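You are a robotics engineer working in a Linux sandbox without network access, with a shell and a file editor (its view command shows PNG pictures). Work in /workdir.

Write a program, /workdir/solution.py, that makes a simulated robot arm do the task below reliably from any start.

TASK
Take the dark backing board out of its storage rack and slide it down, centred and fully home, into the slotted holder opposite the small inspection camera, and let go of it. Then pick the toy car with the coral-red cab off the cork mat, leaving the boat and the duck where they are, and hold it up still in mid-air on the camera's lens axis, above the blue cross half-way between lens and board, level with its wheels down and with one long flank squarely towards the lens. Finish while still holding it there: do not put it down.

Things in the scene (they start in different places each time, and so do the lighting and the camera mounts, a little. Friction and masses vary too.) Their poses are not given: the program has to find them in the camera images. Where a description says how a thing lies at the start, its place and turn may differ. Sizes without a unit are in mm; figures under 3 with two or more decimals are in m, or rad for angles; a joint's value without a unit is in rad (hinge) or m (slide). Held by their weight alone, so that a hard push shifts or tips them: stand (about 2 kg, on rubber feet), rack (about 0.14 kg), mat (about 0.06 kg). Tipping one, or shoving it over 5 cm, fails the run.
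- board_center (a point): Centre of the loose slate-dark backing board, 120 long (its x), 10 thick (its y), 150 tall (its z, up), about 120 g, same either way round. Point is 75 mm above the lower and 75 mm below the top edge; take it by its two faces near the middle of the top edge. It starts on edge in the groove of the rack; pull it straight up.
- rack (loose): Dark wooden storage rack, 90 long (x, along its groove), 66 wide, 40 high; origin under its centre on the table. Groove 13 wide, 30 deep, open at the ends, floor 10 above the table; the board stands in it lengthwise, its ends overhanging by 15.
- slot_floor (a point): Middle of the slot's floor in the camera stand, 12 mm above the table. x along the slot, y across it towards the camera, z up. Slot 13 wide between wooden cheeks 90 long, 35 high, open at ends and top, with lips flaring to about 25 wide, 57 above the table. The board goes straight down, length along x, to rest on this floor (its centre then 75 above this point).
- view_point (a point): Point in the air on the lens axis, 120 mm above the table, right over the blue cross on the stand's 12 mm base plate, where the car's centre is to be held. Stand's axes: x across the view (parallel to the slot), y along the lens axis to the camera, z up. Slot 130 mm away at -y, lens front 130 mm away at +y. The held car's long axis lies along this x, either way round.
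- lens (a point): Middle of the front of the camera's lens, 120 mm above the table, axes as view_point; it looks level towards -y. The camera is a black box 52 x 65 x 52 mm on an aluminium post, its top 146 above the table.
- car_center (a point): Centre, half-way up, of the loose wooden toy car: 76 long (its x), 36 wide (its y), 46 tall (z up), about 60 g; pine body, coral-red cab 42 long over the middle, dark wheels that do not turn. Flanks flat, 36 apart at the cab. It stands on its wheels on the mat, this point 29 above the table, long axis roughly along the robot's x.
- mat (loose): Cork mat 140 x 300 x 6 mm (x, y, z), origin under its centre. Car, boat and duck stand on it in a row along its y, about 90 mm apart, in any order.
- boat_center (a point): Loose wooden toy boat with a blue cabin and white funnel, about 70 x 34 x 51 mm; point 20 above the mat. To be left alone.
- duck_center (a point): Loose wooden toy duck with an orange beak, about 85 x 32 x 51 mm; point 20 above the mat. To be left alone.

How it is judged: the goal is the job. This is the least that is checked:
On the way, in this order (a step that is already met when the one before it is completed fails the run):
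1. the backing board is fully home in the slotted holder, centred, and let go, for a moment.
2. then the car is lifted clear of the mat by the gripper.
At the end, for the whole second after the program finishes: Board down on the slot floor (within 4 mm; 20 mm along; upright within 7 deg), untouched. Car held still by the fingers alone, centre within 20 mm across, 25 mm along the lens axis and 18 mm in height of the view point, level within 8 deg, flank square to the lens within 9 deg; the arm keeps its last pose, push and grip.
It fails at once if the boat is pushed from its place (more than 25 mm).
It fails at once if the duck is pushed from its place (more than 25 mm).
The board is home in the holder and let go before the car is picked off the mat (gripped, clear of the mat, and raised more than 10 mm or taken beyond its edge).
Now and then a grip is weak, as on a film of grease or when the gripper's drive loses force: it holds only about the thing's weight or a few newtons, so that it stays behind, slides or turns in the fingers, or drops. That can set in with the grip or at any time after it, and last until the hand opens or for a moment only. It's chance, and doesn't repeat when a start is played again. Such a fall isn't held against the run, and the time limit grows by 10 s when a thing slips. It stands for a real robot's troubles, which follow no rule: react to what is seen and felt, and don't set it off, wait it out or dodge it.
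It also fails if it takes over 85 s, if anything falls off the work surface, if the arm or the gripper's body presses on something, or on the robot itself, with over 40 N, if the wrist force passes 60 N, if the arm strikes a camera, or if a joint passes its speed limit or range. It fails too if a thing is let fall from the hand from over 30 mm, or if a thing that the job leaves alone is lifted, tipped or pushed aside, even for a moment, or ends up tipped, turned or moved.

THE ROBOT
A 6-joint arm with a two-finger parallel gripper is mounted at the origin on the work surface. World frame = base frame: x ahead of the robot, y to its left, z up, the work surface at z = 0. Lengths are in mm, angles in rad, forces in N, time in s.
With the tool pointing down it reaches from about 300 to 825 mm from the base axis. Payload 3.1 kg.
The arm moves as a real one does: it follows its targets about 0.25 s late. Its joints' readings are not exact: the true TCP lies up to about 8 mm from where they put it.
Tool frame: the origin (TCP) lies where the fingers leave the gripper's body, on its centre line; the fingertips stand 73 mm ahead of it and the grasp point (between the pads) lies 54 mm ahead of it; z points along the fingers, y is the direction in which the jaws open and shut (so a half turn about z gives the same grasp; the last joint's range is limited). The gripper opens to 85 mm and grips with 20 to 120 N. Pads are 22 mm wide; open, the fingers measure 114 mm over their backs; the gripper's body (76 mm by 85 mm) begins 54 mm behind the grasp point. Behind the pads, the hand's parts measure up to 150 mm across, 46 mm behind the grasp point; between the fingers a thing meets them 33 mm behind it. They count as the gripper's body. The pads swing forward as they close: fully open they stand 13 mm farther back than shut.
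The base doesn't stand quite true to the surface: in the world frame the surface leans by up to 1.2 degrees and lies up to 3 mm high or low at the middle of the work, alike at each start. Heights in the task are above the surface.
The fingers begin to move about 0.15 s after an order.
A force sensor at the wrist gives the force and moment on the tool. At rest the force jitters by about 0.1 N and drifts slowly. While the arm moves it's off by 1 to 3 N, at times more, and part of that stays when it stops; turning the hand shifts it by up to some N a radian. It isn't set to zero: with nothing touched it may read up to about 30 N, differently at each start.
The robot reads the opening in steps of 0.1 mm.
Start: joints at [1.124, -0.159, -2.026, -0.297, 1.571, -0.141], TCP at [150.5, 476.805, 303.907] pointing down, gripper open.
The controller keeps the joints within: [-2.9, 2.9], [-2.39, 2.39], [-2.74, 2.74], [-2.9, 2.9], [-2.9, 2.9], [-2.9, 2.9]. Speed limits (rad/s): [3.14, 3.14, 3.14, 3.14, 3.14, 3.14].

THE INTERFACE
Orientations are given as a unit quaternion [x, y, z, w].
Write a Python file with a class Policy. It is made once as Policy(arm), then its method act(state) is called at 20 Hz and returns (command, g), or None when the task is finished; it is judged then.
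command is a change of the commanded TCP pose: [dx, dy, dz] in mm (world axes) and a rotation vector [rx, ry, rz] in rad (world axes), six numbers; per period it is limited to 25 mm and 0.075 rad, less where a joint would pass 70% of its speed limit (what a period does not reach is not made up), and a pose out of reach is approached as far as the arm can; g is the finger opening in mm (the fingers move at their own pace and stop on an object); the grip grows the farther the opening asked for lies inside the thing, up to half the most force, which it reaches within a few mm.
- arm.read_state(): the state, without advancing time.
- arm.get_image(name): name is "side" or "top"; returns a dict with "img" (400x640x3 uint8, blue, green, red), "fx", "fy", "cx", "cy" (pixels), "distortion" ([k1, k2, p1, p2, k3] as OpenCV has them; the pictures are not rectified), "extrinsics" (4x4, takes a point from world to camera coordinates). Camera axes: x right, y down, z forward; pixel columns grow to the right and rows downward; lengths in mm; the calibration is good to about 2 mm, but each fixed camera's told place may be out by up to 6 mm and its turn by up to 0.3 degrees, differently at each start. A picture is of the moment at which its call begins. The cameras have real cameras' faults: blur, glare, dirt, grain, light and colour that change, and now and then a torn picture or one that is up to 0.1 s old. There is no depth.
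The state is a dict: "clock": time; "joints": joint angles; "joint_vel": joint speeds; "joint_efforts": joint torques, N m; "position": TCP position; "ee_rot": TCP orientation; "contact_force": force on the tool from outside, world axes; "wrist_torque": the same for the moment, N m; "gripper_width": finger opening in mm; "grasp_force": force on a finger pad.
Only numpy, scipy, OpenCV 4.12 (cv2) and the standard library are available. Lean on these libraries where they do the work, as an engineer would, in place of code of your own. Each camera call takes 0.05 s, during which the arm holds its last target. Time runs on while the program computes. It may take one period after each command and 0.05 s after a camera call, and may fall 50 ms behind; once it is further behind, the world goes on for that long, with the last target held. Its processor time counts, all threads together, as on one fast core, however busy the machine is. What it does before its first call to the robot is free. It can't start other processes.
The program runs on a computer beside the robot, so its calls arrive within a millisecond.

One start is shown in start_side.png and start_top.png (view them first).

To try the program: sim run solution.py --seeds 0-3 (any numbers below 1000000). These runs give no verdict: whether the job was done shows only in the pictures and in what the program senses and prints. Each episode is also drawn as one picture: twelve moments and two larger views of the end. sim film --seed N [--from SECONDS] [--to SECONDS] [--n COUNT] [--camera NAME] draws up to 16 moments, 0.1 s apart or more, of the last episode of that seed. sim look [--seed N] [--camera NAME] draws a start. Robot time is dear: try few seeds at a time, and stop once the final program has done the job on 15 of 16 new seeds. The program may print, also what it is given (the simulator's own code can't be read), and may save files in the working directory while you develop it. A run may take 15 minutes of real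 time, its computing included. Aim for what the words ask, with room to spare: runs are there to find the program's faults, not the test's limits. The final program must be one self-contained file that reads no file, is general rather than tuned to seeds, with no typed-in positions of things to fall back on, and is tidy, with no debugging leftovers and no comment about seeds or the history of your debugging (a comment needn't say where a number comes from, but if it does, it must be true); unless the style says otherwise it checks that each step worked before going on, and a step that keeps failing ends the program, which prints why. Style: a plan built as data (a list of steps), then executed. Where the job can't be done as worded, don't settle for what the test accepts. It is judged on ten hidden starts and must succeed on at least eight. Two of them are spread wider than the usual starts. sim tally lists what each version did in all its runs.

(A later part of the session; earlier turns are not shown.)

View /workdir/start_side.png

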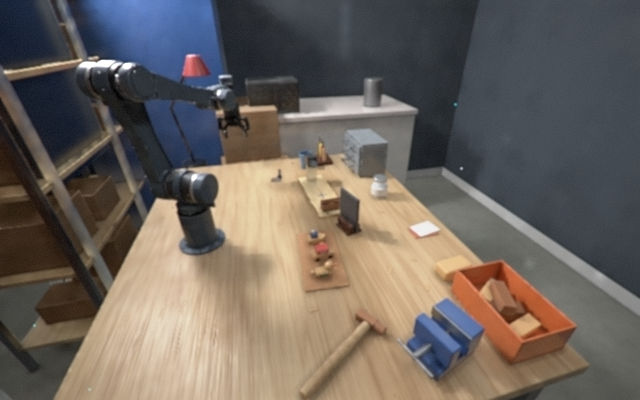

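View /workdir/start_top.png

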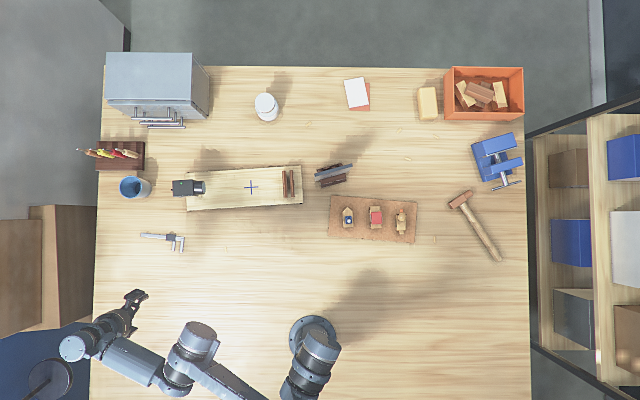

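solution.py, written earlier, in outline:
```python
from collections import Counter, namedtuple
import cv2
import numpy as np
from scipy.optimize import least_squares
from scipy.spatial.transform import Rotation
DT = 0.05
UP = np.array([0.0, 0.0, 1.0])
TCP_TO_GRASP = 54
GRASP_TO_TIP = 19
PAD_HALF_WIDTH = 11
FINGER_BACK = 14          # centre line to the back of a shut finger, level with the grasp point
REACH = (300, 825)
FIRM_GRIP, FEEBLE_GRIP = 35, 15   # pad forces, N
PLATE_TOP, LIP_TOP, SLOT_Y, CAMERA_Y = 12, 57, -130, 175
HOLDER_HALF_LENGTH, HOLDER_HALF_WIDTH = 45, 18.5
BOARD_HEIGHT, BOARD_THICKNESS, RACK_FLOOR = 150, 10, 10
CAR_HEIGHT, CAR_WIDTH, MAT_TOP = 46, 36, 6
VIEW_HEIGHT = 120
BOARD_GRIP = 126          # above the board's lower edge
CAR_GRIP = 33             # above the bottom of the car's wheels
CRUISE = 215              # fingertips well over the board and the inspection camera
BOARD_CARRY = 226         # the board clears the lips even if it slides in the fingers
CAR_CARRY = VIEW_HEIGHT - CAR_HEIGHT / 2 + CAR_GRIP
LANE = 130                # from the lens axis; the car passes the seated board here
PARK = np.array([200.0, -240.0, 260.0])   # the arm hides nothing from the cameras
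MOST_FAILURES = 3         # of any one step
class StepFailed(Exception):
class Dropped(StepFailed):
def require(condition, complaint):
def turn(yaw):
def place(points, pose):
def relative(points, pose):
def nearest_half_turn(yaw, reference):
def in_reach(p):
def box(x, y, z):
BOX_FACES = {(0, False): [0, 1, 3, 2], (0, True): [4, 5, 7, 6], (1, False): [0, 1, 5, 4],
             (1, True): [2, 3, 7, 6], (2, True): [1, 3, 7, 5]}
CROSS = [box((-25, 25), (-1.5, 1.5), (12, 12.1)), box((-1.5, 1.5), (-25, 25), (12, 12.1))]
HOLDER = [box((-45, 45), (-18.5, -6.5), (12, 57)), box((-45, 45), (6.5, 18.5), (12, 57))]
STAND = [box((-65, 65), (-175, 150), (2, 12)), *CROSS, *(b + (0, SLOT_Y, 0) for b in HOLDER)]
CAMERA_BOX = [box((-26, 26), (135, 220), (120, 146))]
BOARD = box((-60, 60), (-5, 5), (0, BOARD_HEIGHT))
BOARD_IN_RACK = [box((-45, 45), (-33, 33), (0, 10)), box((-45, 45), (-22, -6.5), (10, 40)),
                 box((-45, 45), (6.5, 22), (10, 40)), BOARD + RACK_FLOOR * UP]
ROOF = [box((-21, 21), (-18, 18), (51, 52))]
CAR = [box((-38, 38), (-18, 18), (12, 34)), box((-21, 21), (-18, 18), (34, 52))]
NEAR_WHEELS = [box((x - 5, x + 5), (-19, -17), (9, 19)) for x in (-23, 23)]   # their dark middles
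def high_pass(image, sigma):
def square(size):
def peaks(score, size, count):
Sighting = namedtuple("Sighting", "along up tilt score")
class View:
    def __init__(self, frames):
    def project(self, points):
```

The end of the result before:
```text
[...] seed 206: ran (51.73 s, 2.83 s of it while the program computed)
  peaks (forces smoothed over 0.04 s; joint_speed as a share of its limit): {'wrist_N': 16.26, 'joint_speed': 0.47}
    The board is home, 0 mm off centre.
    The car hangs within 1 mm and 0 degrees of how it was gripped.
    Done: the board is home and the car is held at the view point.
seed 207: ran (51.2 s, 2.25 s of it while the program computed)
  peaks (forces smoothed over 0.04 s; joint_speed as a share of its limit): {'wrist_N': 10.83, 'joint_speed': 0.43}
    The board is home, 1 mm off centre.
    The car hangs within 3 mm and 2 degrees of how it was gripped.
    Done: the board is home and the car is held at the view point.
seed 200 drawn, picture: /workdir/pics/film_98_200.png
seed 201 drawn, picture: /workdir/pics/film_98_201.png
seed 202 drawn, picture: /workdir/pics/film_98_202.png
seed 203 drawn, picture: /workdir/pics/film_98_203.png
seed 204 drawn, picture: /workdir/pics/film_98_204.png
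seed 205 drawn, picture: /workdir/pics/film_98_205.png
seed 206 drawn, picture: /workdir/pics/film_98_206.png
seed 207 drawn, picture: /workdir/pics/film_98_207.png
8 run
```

```bash
cd /workdir; sim run solution.py --seeds 208-215 | grep -v "printed\|drawn"; cat > dev/ends.py <<'E'
import cv2,numpy as np,glob,sys
for k,seeds in enumerate((range(200,208),range(208,216))):
    r=[]
    for s in seeds:
        a=cv2.imread(sorted(glob.glob('/workdir/pics/film_*_%d.png'%s))[-1])
        t=cv2.resize(a[675+140:675+320,150:500],None,fx=1.7,fy=1.7,interpolation=cv2.INTER_CUBIC)
        d=cv2.resize(a[675+160:675+400,790:1030],(306,306),interpolation=cv2.INTER_CUBIC)
        x=np.hstack([t,d]);cv2.putText(x,str(s),(4,20),0,.7,(0,0,255),2);r.append(x)
    cv2.imwrite('/tmp/m%d.png'%k,np.vstack([np.hstack(r[i:i+2]) for i in range(0,8,2)]))
E
python3 dev/ends.py
```

View /tmp/m0.png

View /tmp/m1.png

```text
seed 208: ran (52.51 s, 2.41 s of it while the program computed)
  peaks (forces smoothed over 0.04 s; joint_speed as a share of its limit): {'wrist_N': 13.71, 'joint_speed': 0.5}
    The board is home, 0 mm off centre.
    The car hangs within 3 mm and 4 degrees of how it was gripped.
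    Done: the board is home and the car is held at the view point.
seed 209: ran (50.46 s, 2.26 s of it while the program computed)
  peaks (forces smoothed over 0.04 s; joint_speed as a share of its limit): {'wrist_N': 15.13, 'joint_speed': 0.47}
    The board is home, 2 mm off centre.
    The car hangs within 4 mm and 0 degrees of how it was gripped.
    Done: the board is home and the car is held at the view point.
seed 210: ran (50.93 s, 2.08 s of it while the program computed)
  peaks (forces smoothed over 0.04 s; joint_speed as a share of its limit): {'wrist_N': 10.67, 'joint_speed': 0.45}
    The board is home, 6 mm off centre.
    The car hangs within 3 mm and 2 degrees of how it was gripped.
    Done: the board is home and the car is held at the view point.
seed 211: ran (51.48 s, 2.33 s of it while the program computed)
  peaks (forces smoothed over 0.04 s; joint_speed as a share of its limit): {'wrist_N': 11.96, 'joint_speed': 0.47}
    The board is home, 0 mm off centre.
    The car hangs within 1 mm and 2 degrees of how it was gripped.
    Done: the board is home and the car is held at the view point.
seed 212: ran (51.63 s, 2.53 s of it while the program computed)
  peaks (forces smoothed over 0.04 s; joint_speed as a share of its limit): {'wrist_N': 14.11, 'joint_speed': 0.42}
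    The board is home, 1 mm off centre.
    The car hangs within 3 mm and 2 degrees of how it was gripped.
    Done: the board is home and the car is held at the view point.
seed 213: ran (52.22 s, 2.67 s of it while the program computed)
  peaks (forces smoothed over 0.04 s; joint_speed as a share of its limit): {'wrist_N': 9.8, 'joint_speed': 0.43}
    The board is home, 1 mm off centre.
    The car hangs within 2 mm and 4 degrees of how it was gripped.
    Done: the board is home and the car is held at the view point.
seed 214: ran (52.57 s, 2.42 s of it while the program computed)
  peaks (forces smoothed over 0.04 s; joint_speed as a share of its limit): {'wrist_N': 20.14, 'joint_speed': 0.54}
    The board is home, 1 mm off centre.
    The car hangs within 4 mm and 2 degrees of how it was gripped.
    Done: the board is home and the car is held at the view point.
seed 215: ran (52.8 s, 2.6 s of it while the program computed)
  peaks (forces smoothed over 0.04 s; joint_speed as a share of its limit): {'wrist_N': 9.75, 'joint_speed': 0.52}
    The board is home, 0 mm off centre.
    The car hangs within 1 mm and 2 degrees of how it was gripped.
    Done: the board is home and the car is held at the view point.
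8 run
```

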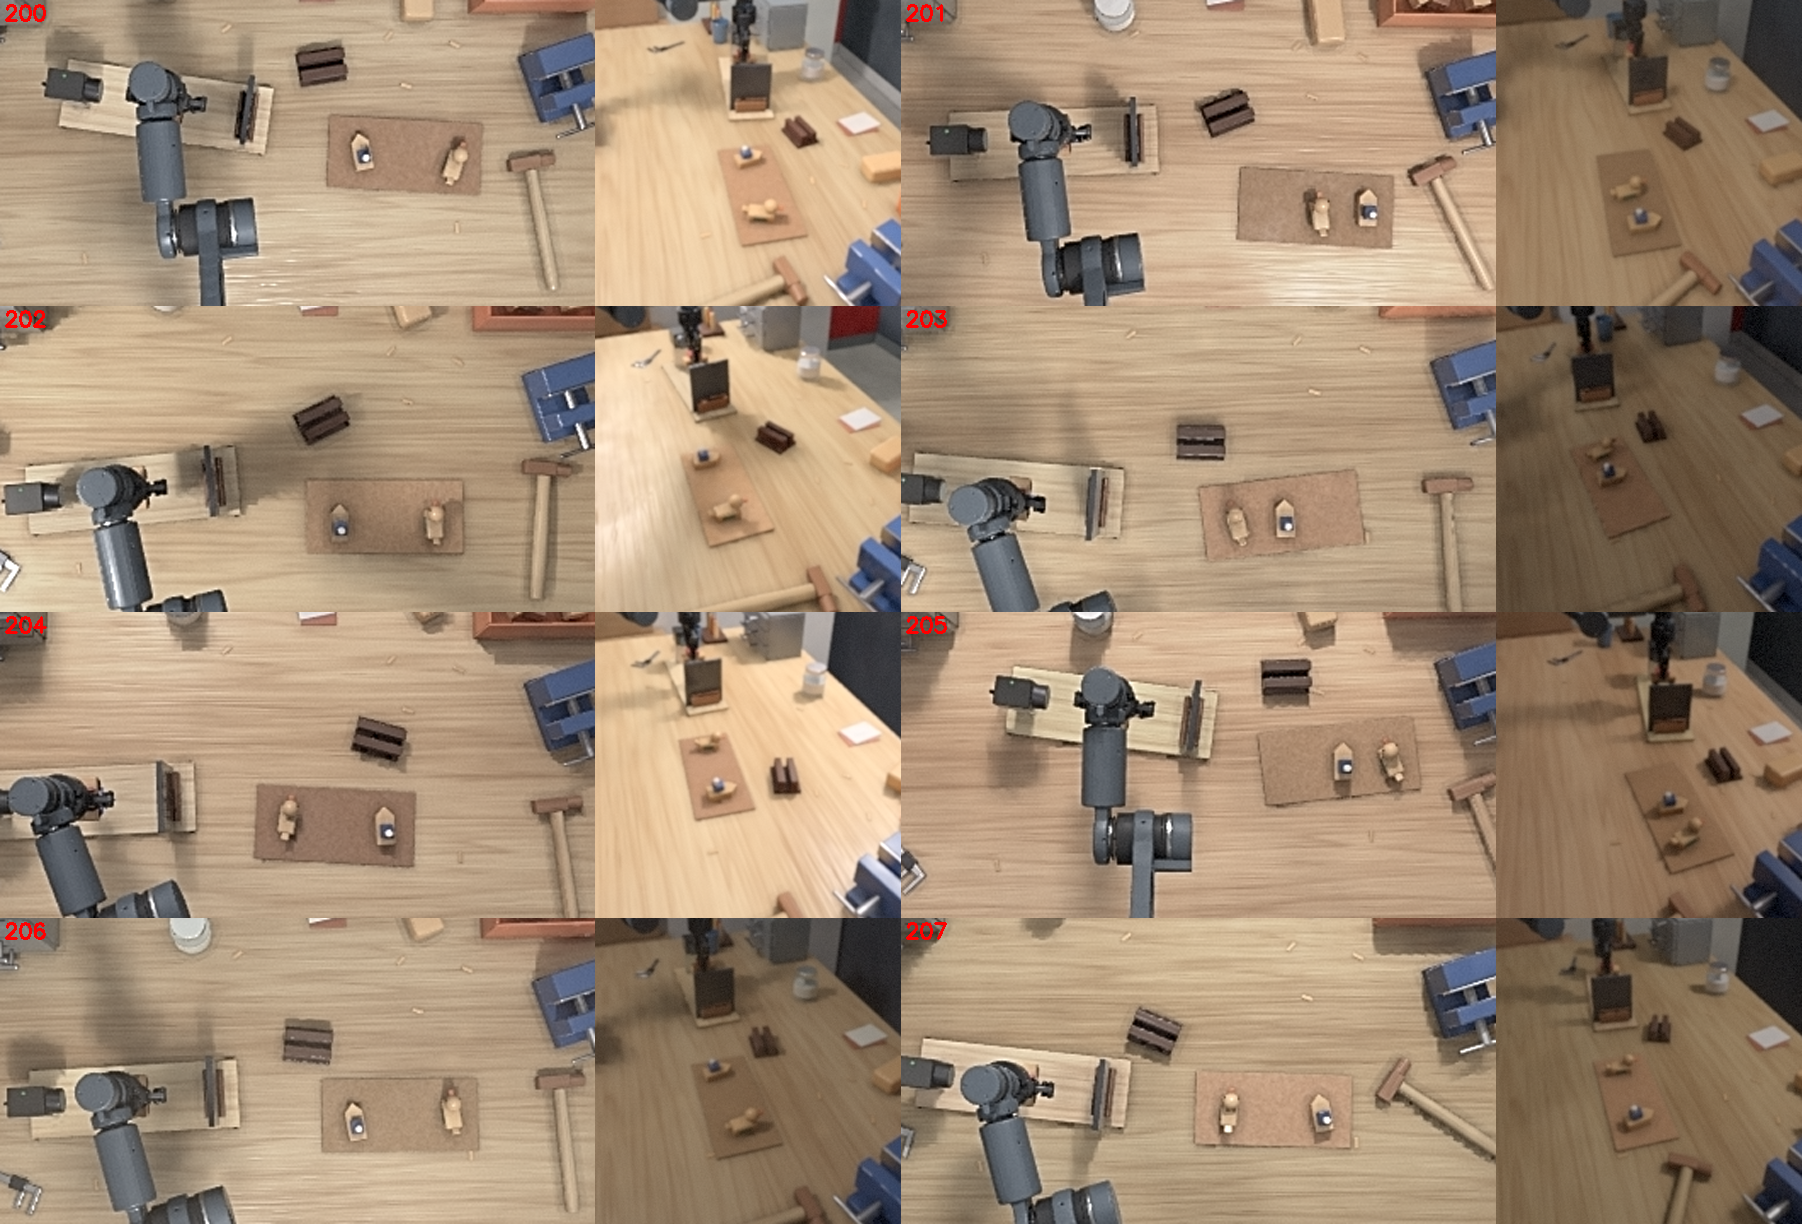

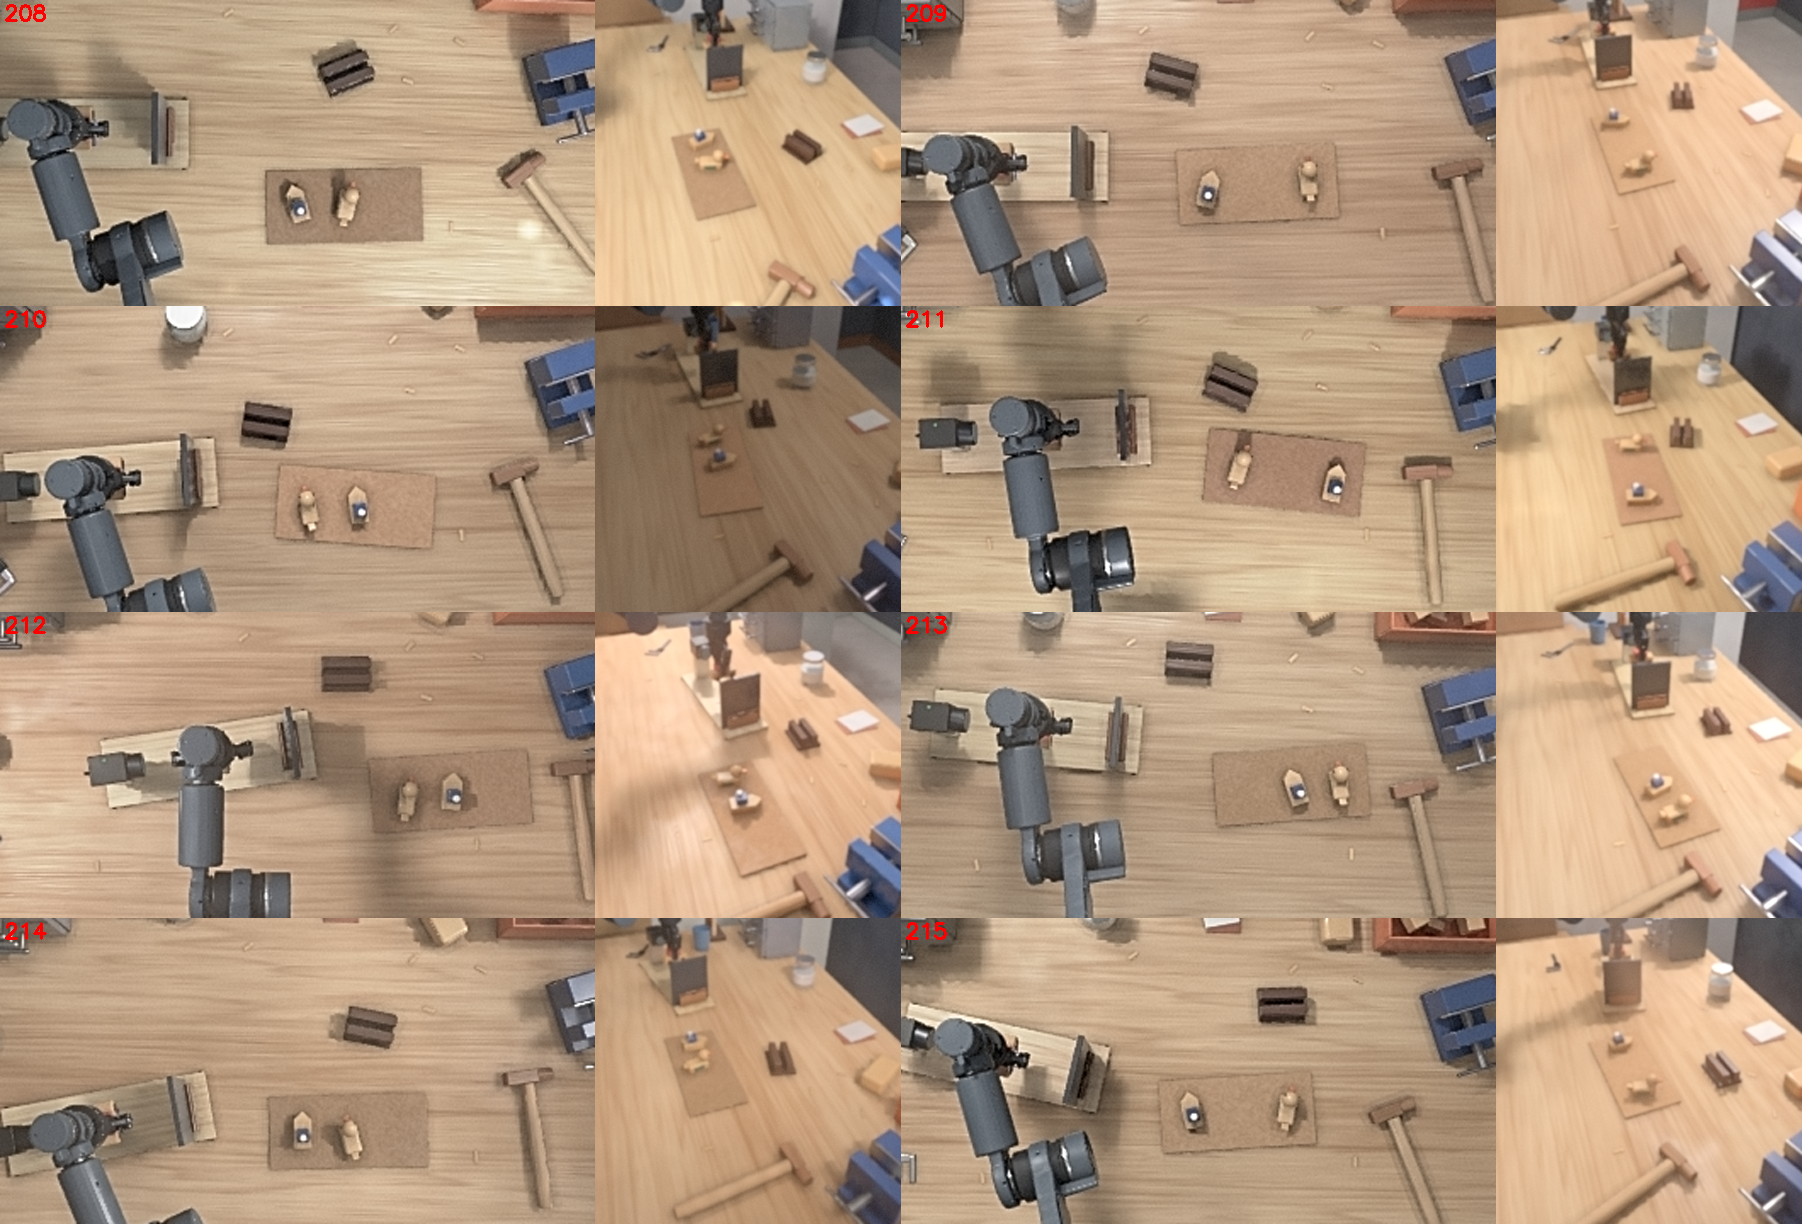

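```bash
cd /workdir; F=""; for s in 201 205 208 214; do F="$F $(sim film --seed $s --from 0 --to 50.4 --n 2 --camera top | sed 's/picture: //')"; done; python3 - $F <<'E'
import cv2,sys,numpy as np
A=[cv2.imread(f) for f in sys.argv[1:]];print(A[0].shape)
r=[]
for a in A:
    h,w=a.shape[:2]
    n=2 if w<2.9*h*1.34 else 4
    W=w//n;p,q=a[:,:W],a[:,W:2*W]
    c=lambda x:cv2.resize(x[int(.3*h):int(.68*h),int(.45*W):int(.8*W)],(440,360),interpolation=cv2.INTER_CUBIC)
    r.append(np.vstack([c(p),c(q),cv2.convertScaleAbs(cv2.absdiff(c(p),c(q)),alpha=3)]))
cv2.imwrite('/tmp/m0.png',np.hstack(r))
E
sim tally solution.py; grep -n -i "seed\|debug\|open(" solution.py; wc -l solution.py
```

View /tmp/m0.png

```text
(450, 1200, 3)
versions 1-6: 77 runs
version 7, dev/inj_a.py: 1 runs, on seeds 5; peak wrist force 12 N, highest fall 31 mm, largest shift of a thing to be left alone 17 mm
version 8, dev/inj_b.py: 1 runs, on seeds 7; peak wrist force 13 N, highest fall 72 mm, largest shift of a thing to be left alone 6 mm
version 9, dev/inj_c.py: 1 runs, on seeds 12; peak wrist force 15 N, highest fall 13 mm, largest shift of a thing to be left alone 8 mm
version 10, dev/inj_d.py: 1 runs, on seeds 10; peak wrist force 14 N, highest fall 0 mm, largest shift of a thing to be left alone 6 mm
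version 11, dev/drop.py: 3 runs, on seeds 7-9; peak wrist force 13 N, highest fall 84 mm, largest shift of a thing to be left alone 1 mm
version 12, dev/inj_a.py: 1 runs, on seeds 121; peak wrist force 13 N, highest fall 0 mm, largest shift of a thing to be left alone 5 mm
version 13, dev/inj_b.py: 1 runs, on seeds 113; peak wrist force 12 N, highest fall 47 mm, largest shift of a thing to be left alone 6 mm
version 14, dev/inj_c.py: 1 runs, on seeds 111; peak wrist force 12 N, highest fall 2 mm, largest shift of a thing to be left alone 5 mm
version 15, dev/inj_d.py: 1 runs, on seeds 125; peak wrist force 15 N, highest fall 0 mm, largest shift of a thing to be left alone 5 mm
version 16, dev/inj_a.py: 1 runs, on seeds 103; peak wrist force 13 N, highest fall 0 mm, largest shift of a thing to be left alone 6 mm
version 17, dev/inj_b.py: 1 runs, on seeds 116; peak wrist force 14 N, highest fall 52 mm, largest shift of a thing to be left alone 6 mm
version 18, solution.py as it stands: 16 runs, on seeds 200-215; peak wrist force 20 N, highest fall 1 mm, largest shift of a thing to be left alone 11 mm
746 solution.py
```

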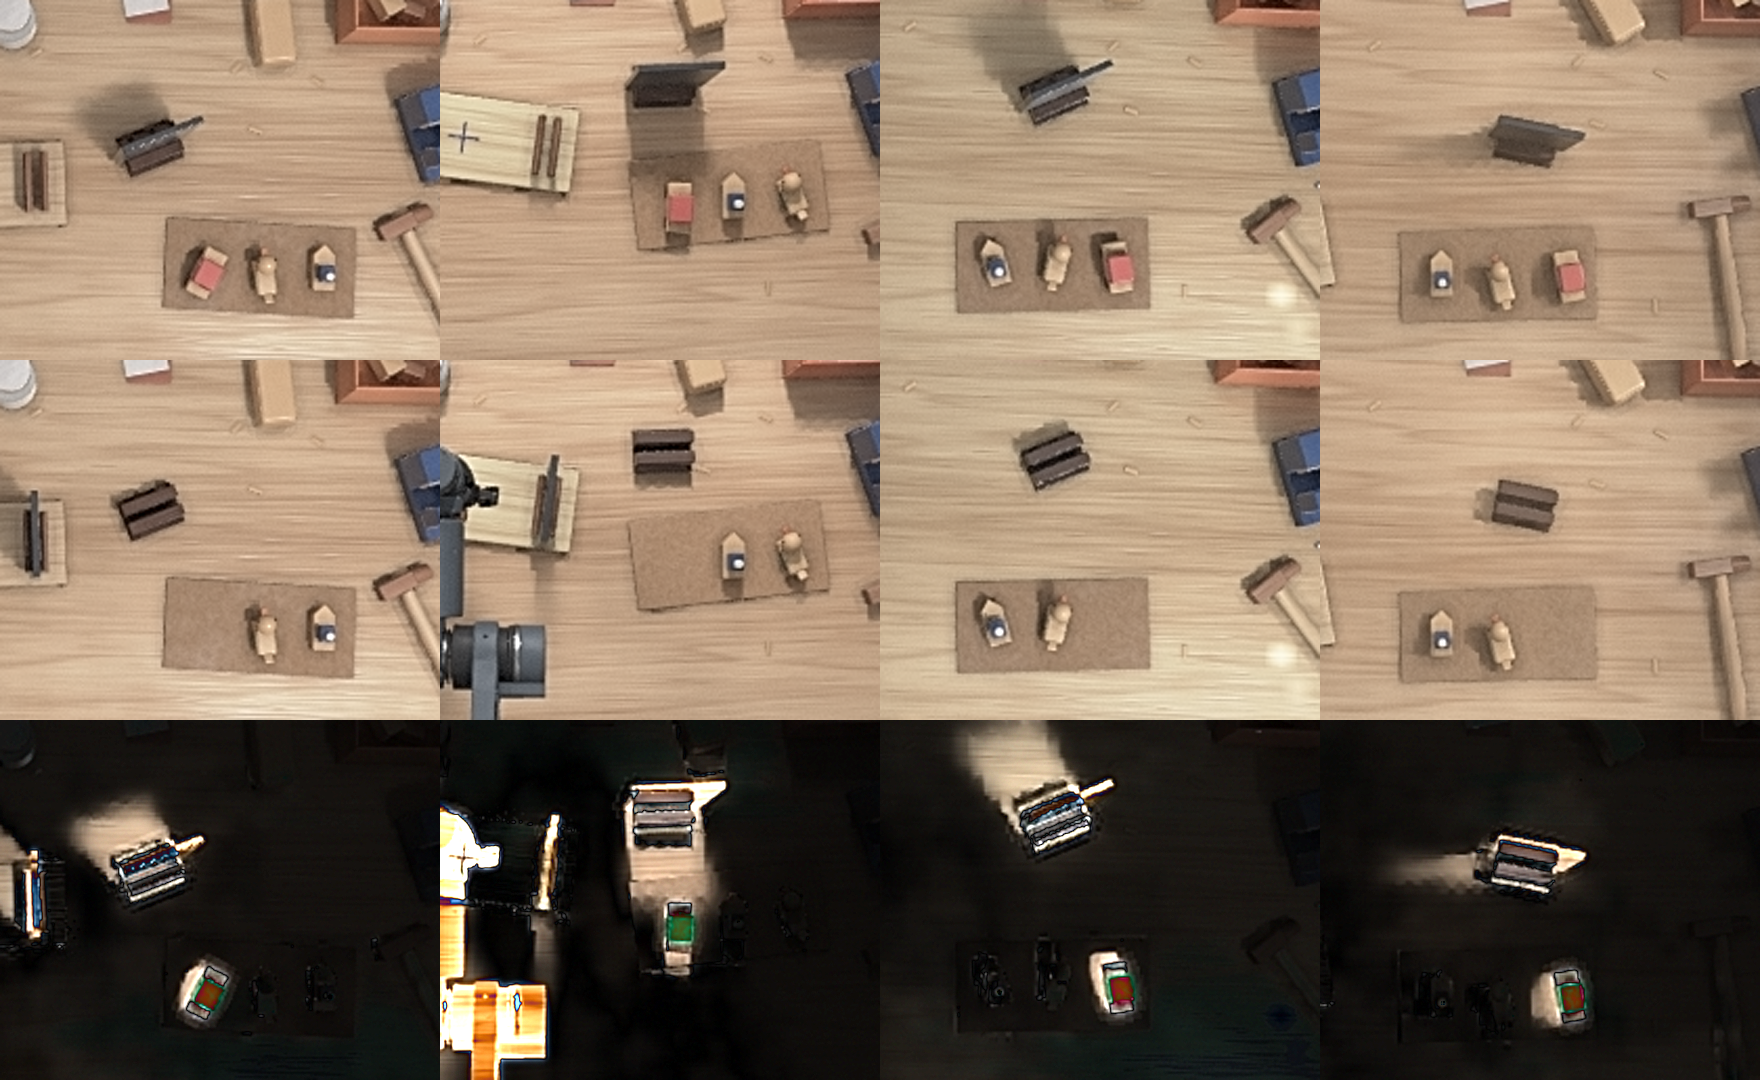

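```bash
cd /workdir/dev; cat > t13.py <<'E'
import sys,pickle,glob;sys.path.insert(0,'/workdir')
from solution import *
np.set_printoptions(precision=1,suppress=True,linewidth=200)
for n in sys.argv[1:]:
    L=pickle.load(open(n,'rb'));T=[p for p in L['pics'] if p['camera']=='top']
    if not any(t[0]=='seat_board' for t in L['ticks']): continue
    b=racked_board_pose(View(T[0]['frames']));v=View([p for p in T if 'car' in p['tag']][0]['frames'])
    r=max((v.fit(v.log,BOARD_IN_RACK[:3],b+(dx,0,0)) for dx in(-8,-4,0,4)),key=lambda f:f[1])
    K=[t for t in L['ticks'] if t[0] in('carry_board','lift_board')][:24];p0=K[0][2]
    dev=np.array([np.r_[t[2]-p0,np.degrees((Rotation.from_quat(t[1]['ee_rot'])*Rotation.from_quat(K[0][1]['ee_rot']).inv()).as_rotvec())] for t in K if t[2][2]-p0[2]<32])
    print(n,b*(1,1,57.3),'rack moved',(r[0]-b)*(1,1,57.3),round(r[1],2),'hand dev',dev[np.abs(dev[:,0]).argmax()],'tilt',dev[np.abs(dev[:,4]).argmax(),4].round(2))
E
python3 t13.py run_*.pk old/*.pk; python3 - <<'E'
import pickle,numpy as np
from scipy.spatial.transform import Rotation
np.set_printoptions(precision=2,suppress=True,linewidth=200)
L=pickle.load(open('/workdir/dev/run_520_74.pk','rb'));i=[t[0] for t in L['ticks']].index('carry_board')
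for t in L['ticks'][i-12:i+18]: print(t[0],t[2],t[3],Rotation.from_quat(t[1]['ee_rot']).apply([0,0,126]),t[1]['wrist_torque'],t[1]['contact_force'],round(t[1]['gripper_width'],1))
E
```

```text
run_418_268.pk [ 566.4 -141.3   88.4] rack moved [-4.5  1.6  0.3] 0.67 hand dev [-2.8  0.9  5.1  0.3  0.8 -0. ] tilt 0.79
run_421_116.pk [ 600.5 -171.1  120.5] rack moved [-4.8 -0.7 -0.8] 0.6 hand dev [-2.8  1.4  4.3  0.4  0.8  0. ] tilt 0.82
run_427_59.pk [ 607.1 -155.2   97.7] rack moved [-4.7  0.9 -0.3] 0.7 hand dev [-2.7  1.7  4.2  0.3  0.8  0.1] tilt 0.83
run_457_199.pk [678.1 -52.7 106.8] rack moved [-6.7 -0.1 -0.6] 0.74 hand dev [-2.8  1.7  3.1  0.3  0.9  0.1] tilt 0.93
run_461_105.pk [ 635.4 -288.9   72.5] rack moved [-6.1  2.6 -1.1] 0.71 hand dev [-2.6  1.6  2.6  0.5  0.8  0. ] tilt 0.85
run_470_97.pk [ 609.4 -182.1   87.9] rack moved [-6.4  0.9 -0.6] 0.68 hand dev [-2.8  1.6  3.9  0.4  0.9  0. ] tilt 0.85
run_471_293.pk [ 619.4 -130.8   65. ] rack moved [-4.8  2.8 -0.6] 0.66 hand dev [-2.9  1.   4.   0.3  0.9 -0. ] tilt 0.87
run_498_232.pk [ 646.3 -243.5   80.2] rack moved [-12.8   4.5  -1.1] 0.73 hand dev [-2.4  1.2  3.5  0.4  0.8 -0. ] tilt 0.79
run_503_147.pk [ 658.7 -269.5   91.9] rack moved [-7.4  0.1 -0.5] 0.69 hand dev [-2.3  1.9  2.7  0.6  0.8  0. ] tilt 0.76
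run_519_256.pk [ 632.3 -112.9  110.6] rack moved [-5.1 -2.  -0.2] 0.7 hand dev [-2.8  1.4  3.8  0.4  0.8  0. ] tilt 0.85
run_520_74.pk [ 671.2 -174.    81.8] rack moved [-5.   2.5 -0.6] 0.72 hand dev [-2.8  1.   3.1  0.3  0.9  0. ] tilt 0.88
run_531_71.pk [ 647.7 -246.6  106.7] rack moved [-5.1  0.1 -0.4] 0.77 hand dev [-2.5  1.5  3.   0.5  0.8  0. ] tilt 0.82
run_533_135.pk [ 674.9 -217.    65.7] rack moved [-6.6  1.7 -0.6] 0.69 hand dev [-2.8  1.2  2.3  0.4  0.9  0. ] tilt 0.92
run_565_107.pk [ 641.1 -150.5  109.1] rack moved [-5.3 -0.3 -1. ] 0.66 hand dev [-2.6  1.9  3.8  0.4  0.8  0.1] tilt 0.82
old/run_441_262.pk [ 589.7 -226.4   52.2] rack moved [-2.8  2.7 -0.6] 0.68 hand dev [-2.6  1.3  1.8  0.4  0.7 -0. ] tilt 0.75
old/run_468_250.pk [ 585.7 -285.4   82.6] rack moved [-6.7  4.5 -0.5] 0.73 hand dev [-2.4  1.5  1.5  0.5  0.7 -0. ] tilt 0.72
old/run_479_272.pk [ 582.1 -223.5   70.5] rack moved [-4.3  3.8 -0.8] 0.73 hand dev [-2.6  1.3  2.2  0.4  0.7 -0. ] tilt 0.72
old/run_483_69.pk [ 583.1 -140.4  108. ] rack moved [-3.8  2.  -0.8] 0.69 hand dev [-2.8  1.   2.5  0.3  0.8  0. ] tilt 0.76
old/run_486_156.pk [607.5 -77.4  71.8] rack moved [-1.6  0.8 -0. ] 0.59 hand dev [-2.8  0.7  2.2  0.2  0.8 -0. ] tilt 0.79
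old/run_497_159.pk [ 617.9 -189.5   59.4] rack moved [-2.5  2.2 -0.4] 0.73 hand dev [-2.5  1.7  1.7  0.3  0.8  0.1] tilt 0.77
old/run_498_232.pk [ 646.3 -243.5   80.2] rack moved [-7.4  3.9 -0.7] 0.74 hand dev [-2.5  1.1  1.2  0.3  0.8 -0. ] tilt 0.78
old/run_505_262.pk [559.7 -59.1 101.4] rack moved [-4.8  0.9 -0.4] 0.64 hand dev [-2.8  0.6  3.2  0.1  0.7 -0. ] tilt 0.75
old/run_547_233.pk [ 664.7 -236.8   58.2] rack moved [-4.5  3.5 -0.9] 0.74 hand dev [-2.4  1.1  1.   0.4  0.8  0. ] tilt 0.77
old/run_555_179.pk [ 619.4 -217.9   97. ] rack moved [-7.5  1.5 -1. ] 0.67 hand dev [-2.6  1.3  1.6  0.4  0.8  0. ] tilt 0.76
old/run_565_107.pk [ 641.1 -150.5  109.1] rack moved [-5.9  1.3 -1.2] 0.68 hand dev [-2.6  0.9  1.8  0.3  0.8  0. ] tilt 0.75
old/run_587_197.pk [598.1 -74.4  88.4] rack moved [-3.9  2.3 -0.6] 0.59 hand dev [-2.9  0.5  2.7  0.1  0.8 -0. ] tilt 0.77
grip_board [ 671.1  -173.99  135.84] [ 671.11 -173.99  136.  ] [   0.01   -0.   -126.  ] [0.02 0.14 0.03] [-2.91  1.1  -2.17] 22.3
grip_board [ 671.1  -173.99  135.83] [ 671.11 -173.99  136.  ] [   0.    0. -126.] [0.04 0.14 0.02] [-2.9   1.15 -2.16] 20.0
grip_board [ 671.1  -174.    135.83] [ 671.11 -173.99  136.  ] [   0.   -0. -126.] [0.01 0.14 0.03] [-2.83  1.11 -2.1 ] 17.8
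grip_board [ 671.1  -173.99  135.82] [ 671.11 -173.99  136.  ] [   0.    0. -126.] [0.04 0.13 0.03] [-2.91  0.98 -2.21] 15.6
grip_board [ 671.1  -173.99  135.83] [ 671.11 -173.99  136.  ] [   0.    0. -126.] [0.02 0.13 0.02] [-2.79  1.07 -2.16] 13.4
grip_board [ 671.09 -173.99  135.83] [ 671.11 -173.99  136.  ] [   0.    0. -126.] [0.03 0.13 0.03] [-2.96  1.04 -2.31] 11.2
grip_board [ 671.1  -173.99  135.87] [ 671.11 -173.99  136.  ] [   0.01    0.   -126.  ] [-0.01  0.11  0.03] [-3.02  1.2  -2.44] 9.6
grip_board [ 671.13 -173.97  135.91] [ 671.11 -173.99  136.  ] [   0.02    0.01 -126.  ] [0.02 0.14 0.04] [-2.96  1.13 -2.37] 9.3
grip_board [ 671.14 -173.97  135.9 ] [ 671.11 -173.99  136.  ] [   0.03    0.01 -126.  ] [0.04 0.11 0.03] [-2.92  1.22 -1.38] 9.3
grip_board [ 671.14 -173.97  135.91] [ 671.11 -173.99  136.  ] [   0.03    0.01 -126.  ] [0.03 0.12 0.03] [-2.77  1.15 -1.87] 9.3
grip_board [ 671.15 -173.97  135.91] [ 671.11 -173.99  136.  ] [   0.03    0.01 -126.  ] [0.04 0.12 0.03] [-2.83  1.05 -1.71] 9.3
grip_board [ 671.14 -173.96  135.91] [ 671.11 -173.99  136.  ] [   0.03    0.01 -126.  ] [0.03 0.14 0.03] [-2.97  1.13 -1.6 ] 9.3
carry_board [ 671.14 -173.97  135.91] [ 671.11 -173.99  137.52] [   0.03    0.01 -126.  ] [0.03 0.12 0.03] [-2.83  1.26 -1.65] 9.3
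carry_board [ 671.14 -173.97  135.91] [ 671.11 -173.99  141.74] [   0.03    0.01 -126.  ] [0.03 0.12 0.02] [-2.77  1.16 -1.66] 9.3
carry_board [ 671.14 -173.97  135.9 ] [ 671.11 -173.99  148.17] [   0.03    0.01 -126.  ] [0.03 0.13 0.04] [-2.86  1.2  -1.59] 9.3
carry_board [ 671.14 -173.97  135.9 ] [ 671.11 -173.99  156.32] [   0.03    0.01 -126.  ] [0.02 0.11 0.01] [-2.86  1.01 -1.67] 9.3
carry_board [ 671.14 -173.97  135.91] [ 671.11 -173.99  165.7 ] [   0.03    0.01 -126.  ] [0.03 0.13 0.02] [-2.86  1.11 -1.68] 9.3
carry_board [ 670.6  -173.84  135.9 ] [ 671.11 -173.99  175.82] [  -0.34    0.14 -126.  ] [-0.16 -0.24  0.05] [-1.22  0.77 -0.24] 9.3
carry_board [ 669.15 -173.35  136.14] [ 671.11 -173.99  186.18] [  -1.29    0.44 -125.99] [0.02 0.03 0.03] [-3.22  1.59 -4.78] 9.3
carry_board [ 668.38 -172.96  139.05] [ 671.11 -173.99  196.3 ] [  -1.91    0.69 -125.98] [0.05 0.13 0.03] [-3.01  1.97 -6.89] 9.3
carry_board [ 668.88 -173.22  146.53] [ 671.11 -173.99  205.68] [  -1.69    0.63 -125.99] [0.03 0.15 0.03] [-2.69  1.42 -4.65] 9.3
carry_board [ 669.72 -173.46  155.85] [ 670.79 -173.72  213.83] [  -1.26    0.47 -125.99] [0.01 0.11 0.03] [-2.68  0.44 -2.63] 9.3
carry_board [ 670.12 -173.61  164.86] [ 669.72 -172.84  220.26] [  -1.1     0.41 -125.99] [0.04 0.24 0.02] [-3.    0.73 -2.85] 9.3
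carry_board [ 670.25 -173.71  173.57] [ 667.93 -171.36  224.48] [  -1.07    0.4  -125.99] [0.04 0.14 0.02] [-1.75  0.91 -2.22] 9.3
carry_board [ 670.33 -173.66  182.38] [ 665.49 -169.34  226.  ] [  -1.01    0.38 -126.  ] [0.03 0.12 0.03] [-3.66 -0.75 -1.6 ] 9.3
carry_board [ 670.14 -173.65  190.91] [ 662.43 -166.81  226.  ] [  -0.91    0.34 -126.  ] [0.03 0.13 0.03] [-1.67  0.2  -2.81] 9.3
carry_board [ 669.53 -173.44  198.59] [ 658.81 -163.82  226.  ] [  -0.8    0.3 -126. ] [0.02 0.13 0.03] [-2.39  1.18 -2.83] 9.3
carry_board [ 668.36 -172.95  204.96] [ 654.67 -160.4   226.  ] [  -0.74    0.28 -126.  ] [0.03 0.13 0.04] [-2.54  1.94 -3.17] 9.3
carry_board [ 666.64 -172.37  210.16] [ 650.07 -156.6   226.  ] [  -0.67    0.25 -126.  ] [0.03 0.18 0.03] [-3.29  1.21 -3.89] 9.3
carry_board [ 665.33 -171.81  215.48] [ 645.06 -152.46  226.  ] [  -0.27    0.1  -126.  ] [0.03 0.13 0.02] [-2.64  0.28 -4.33] 9.3
```

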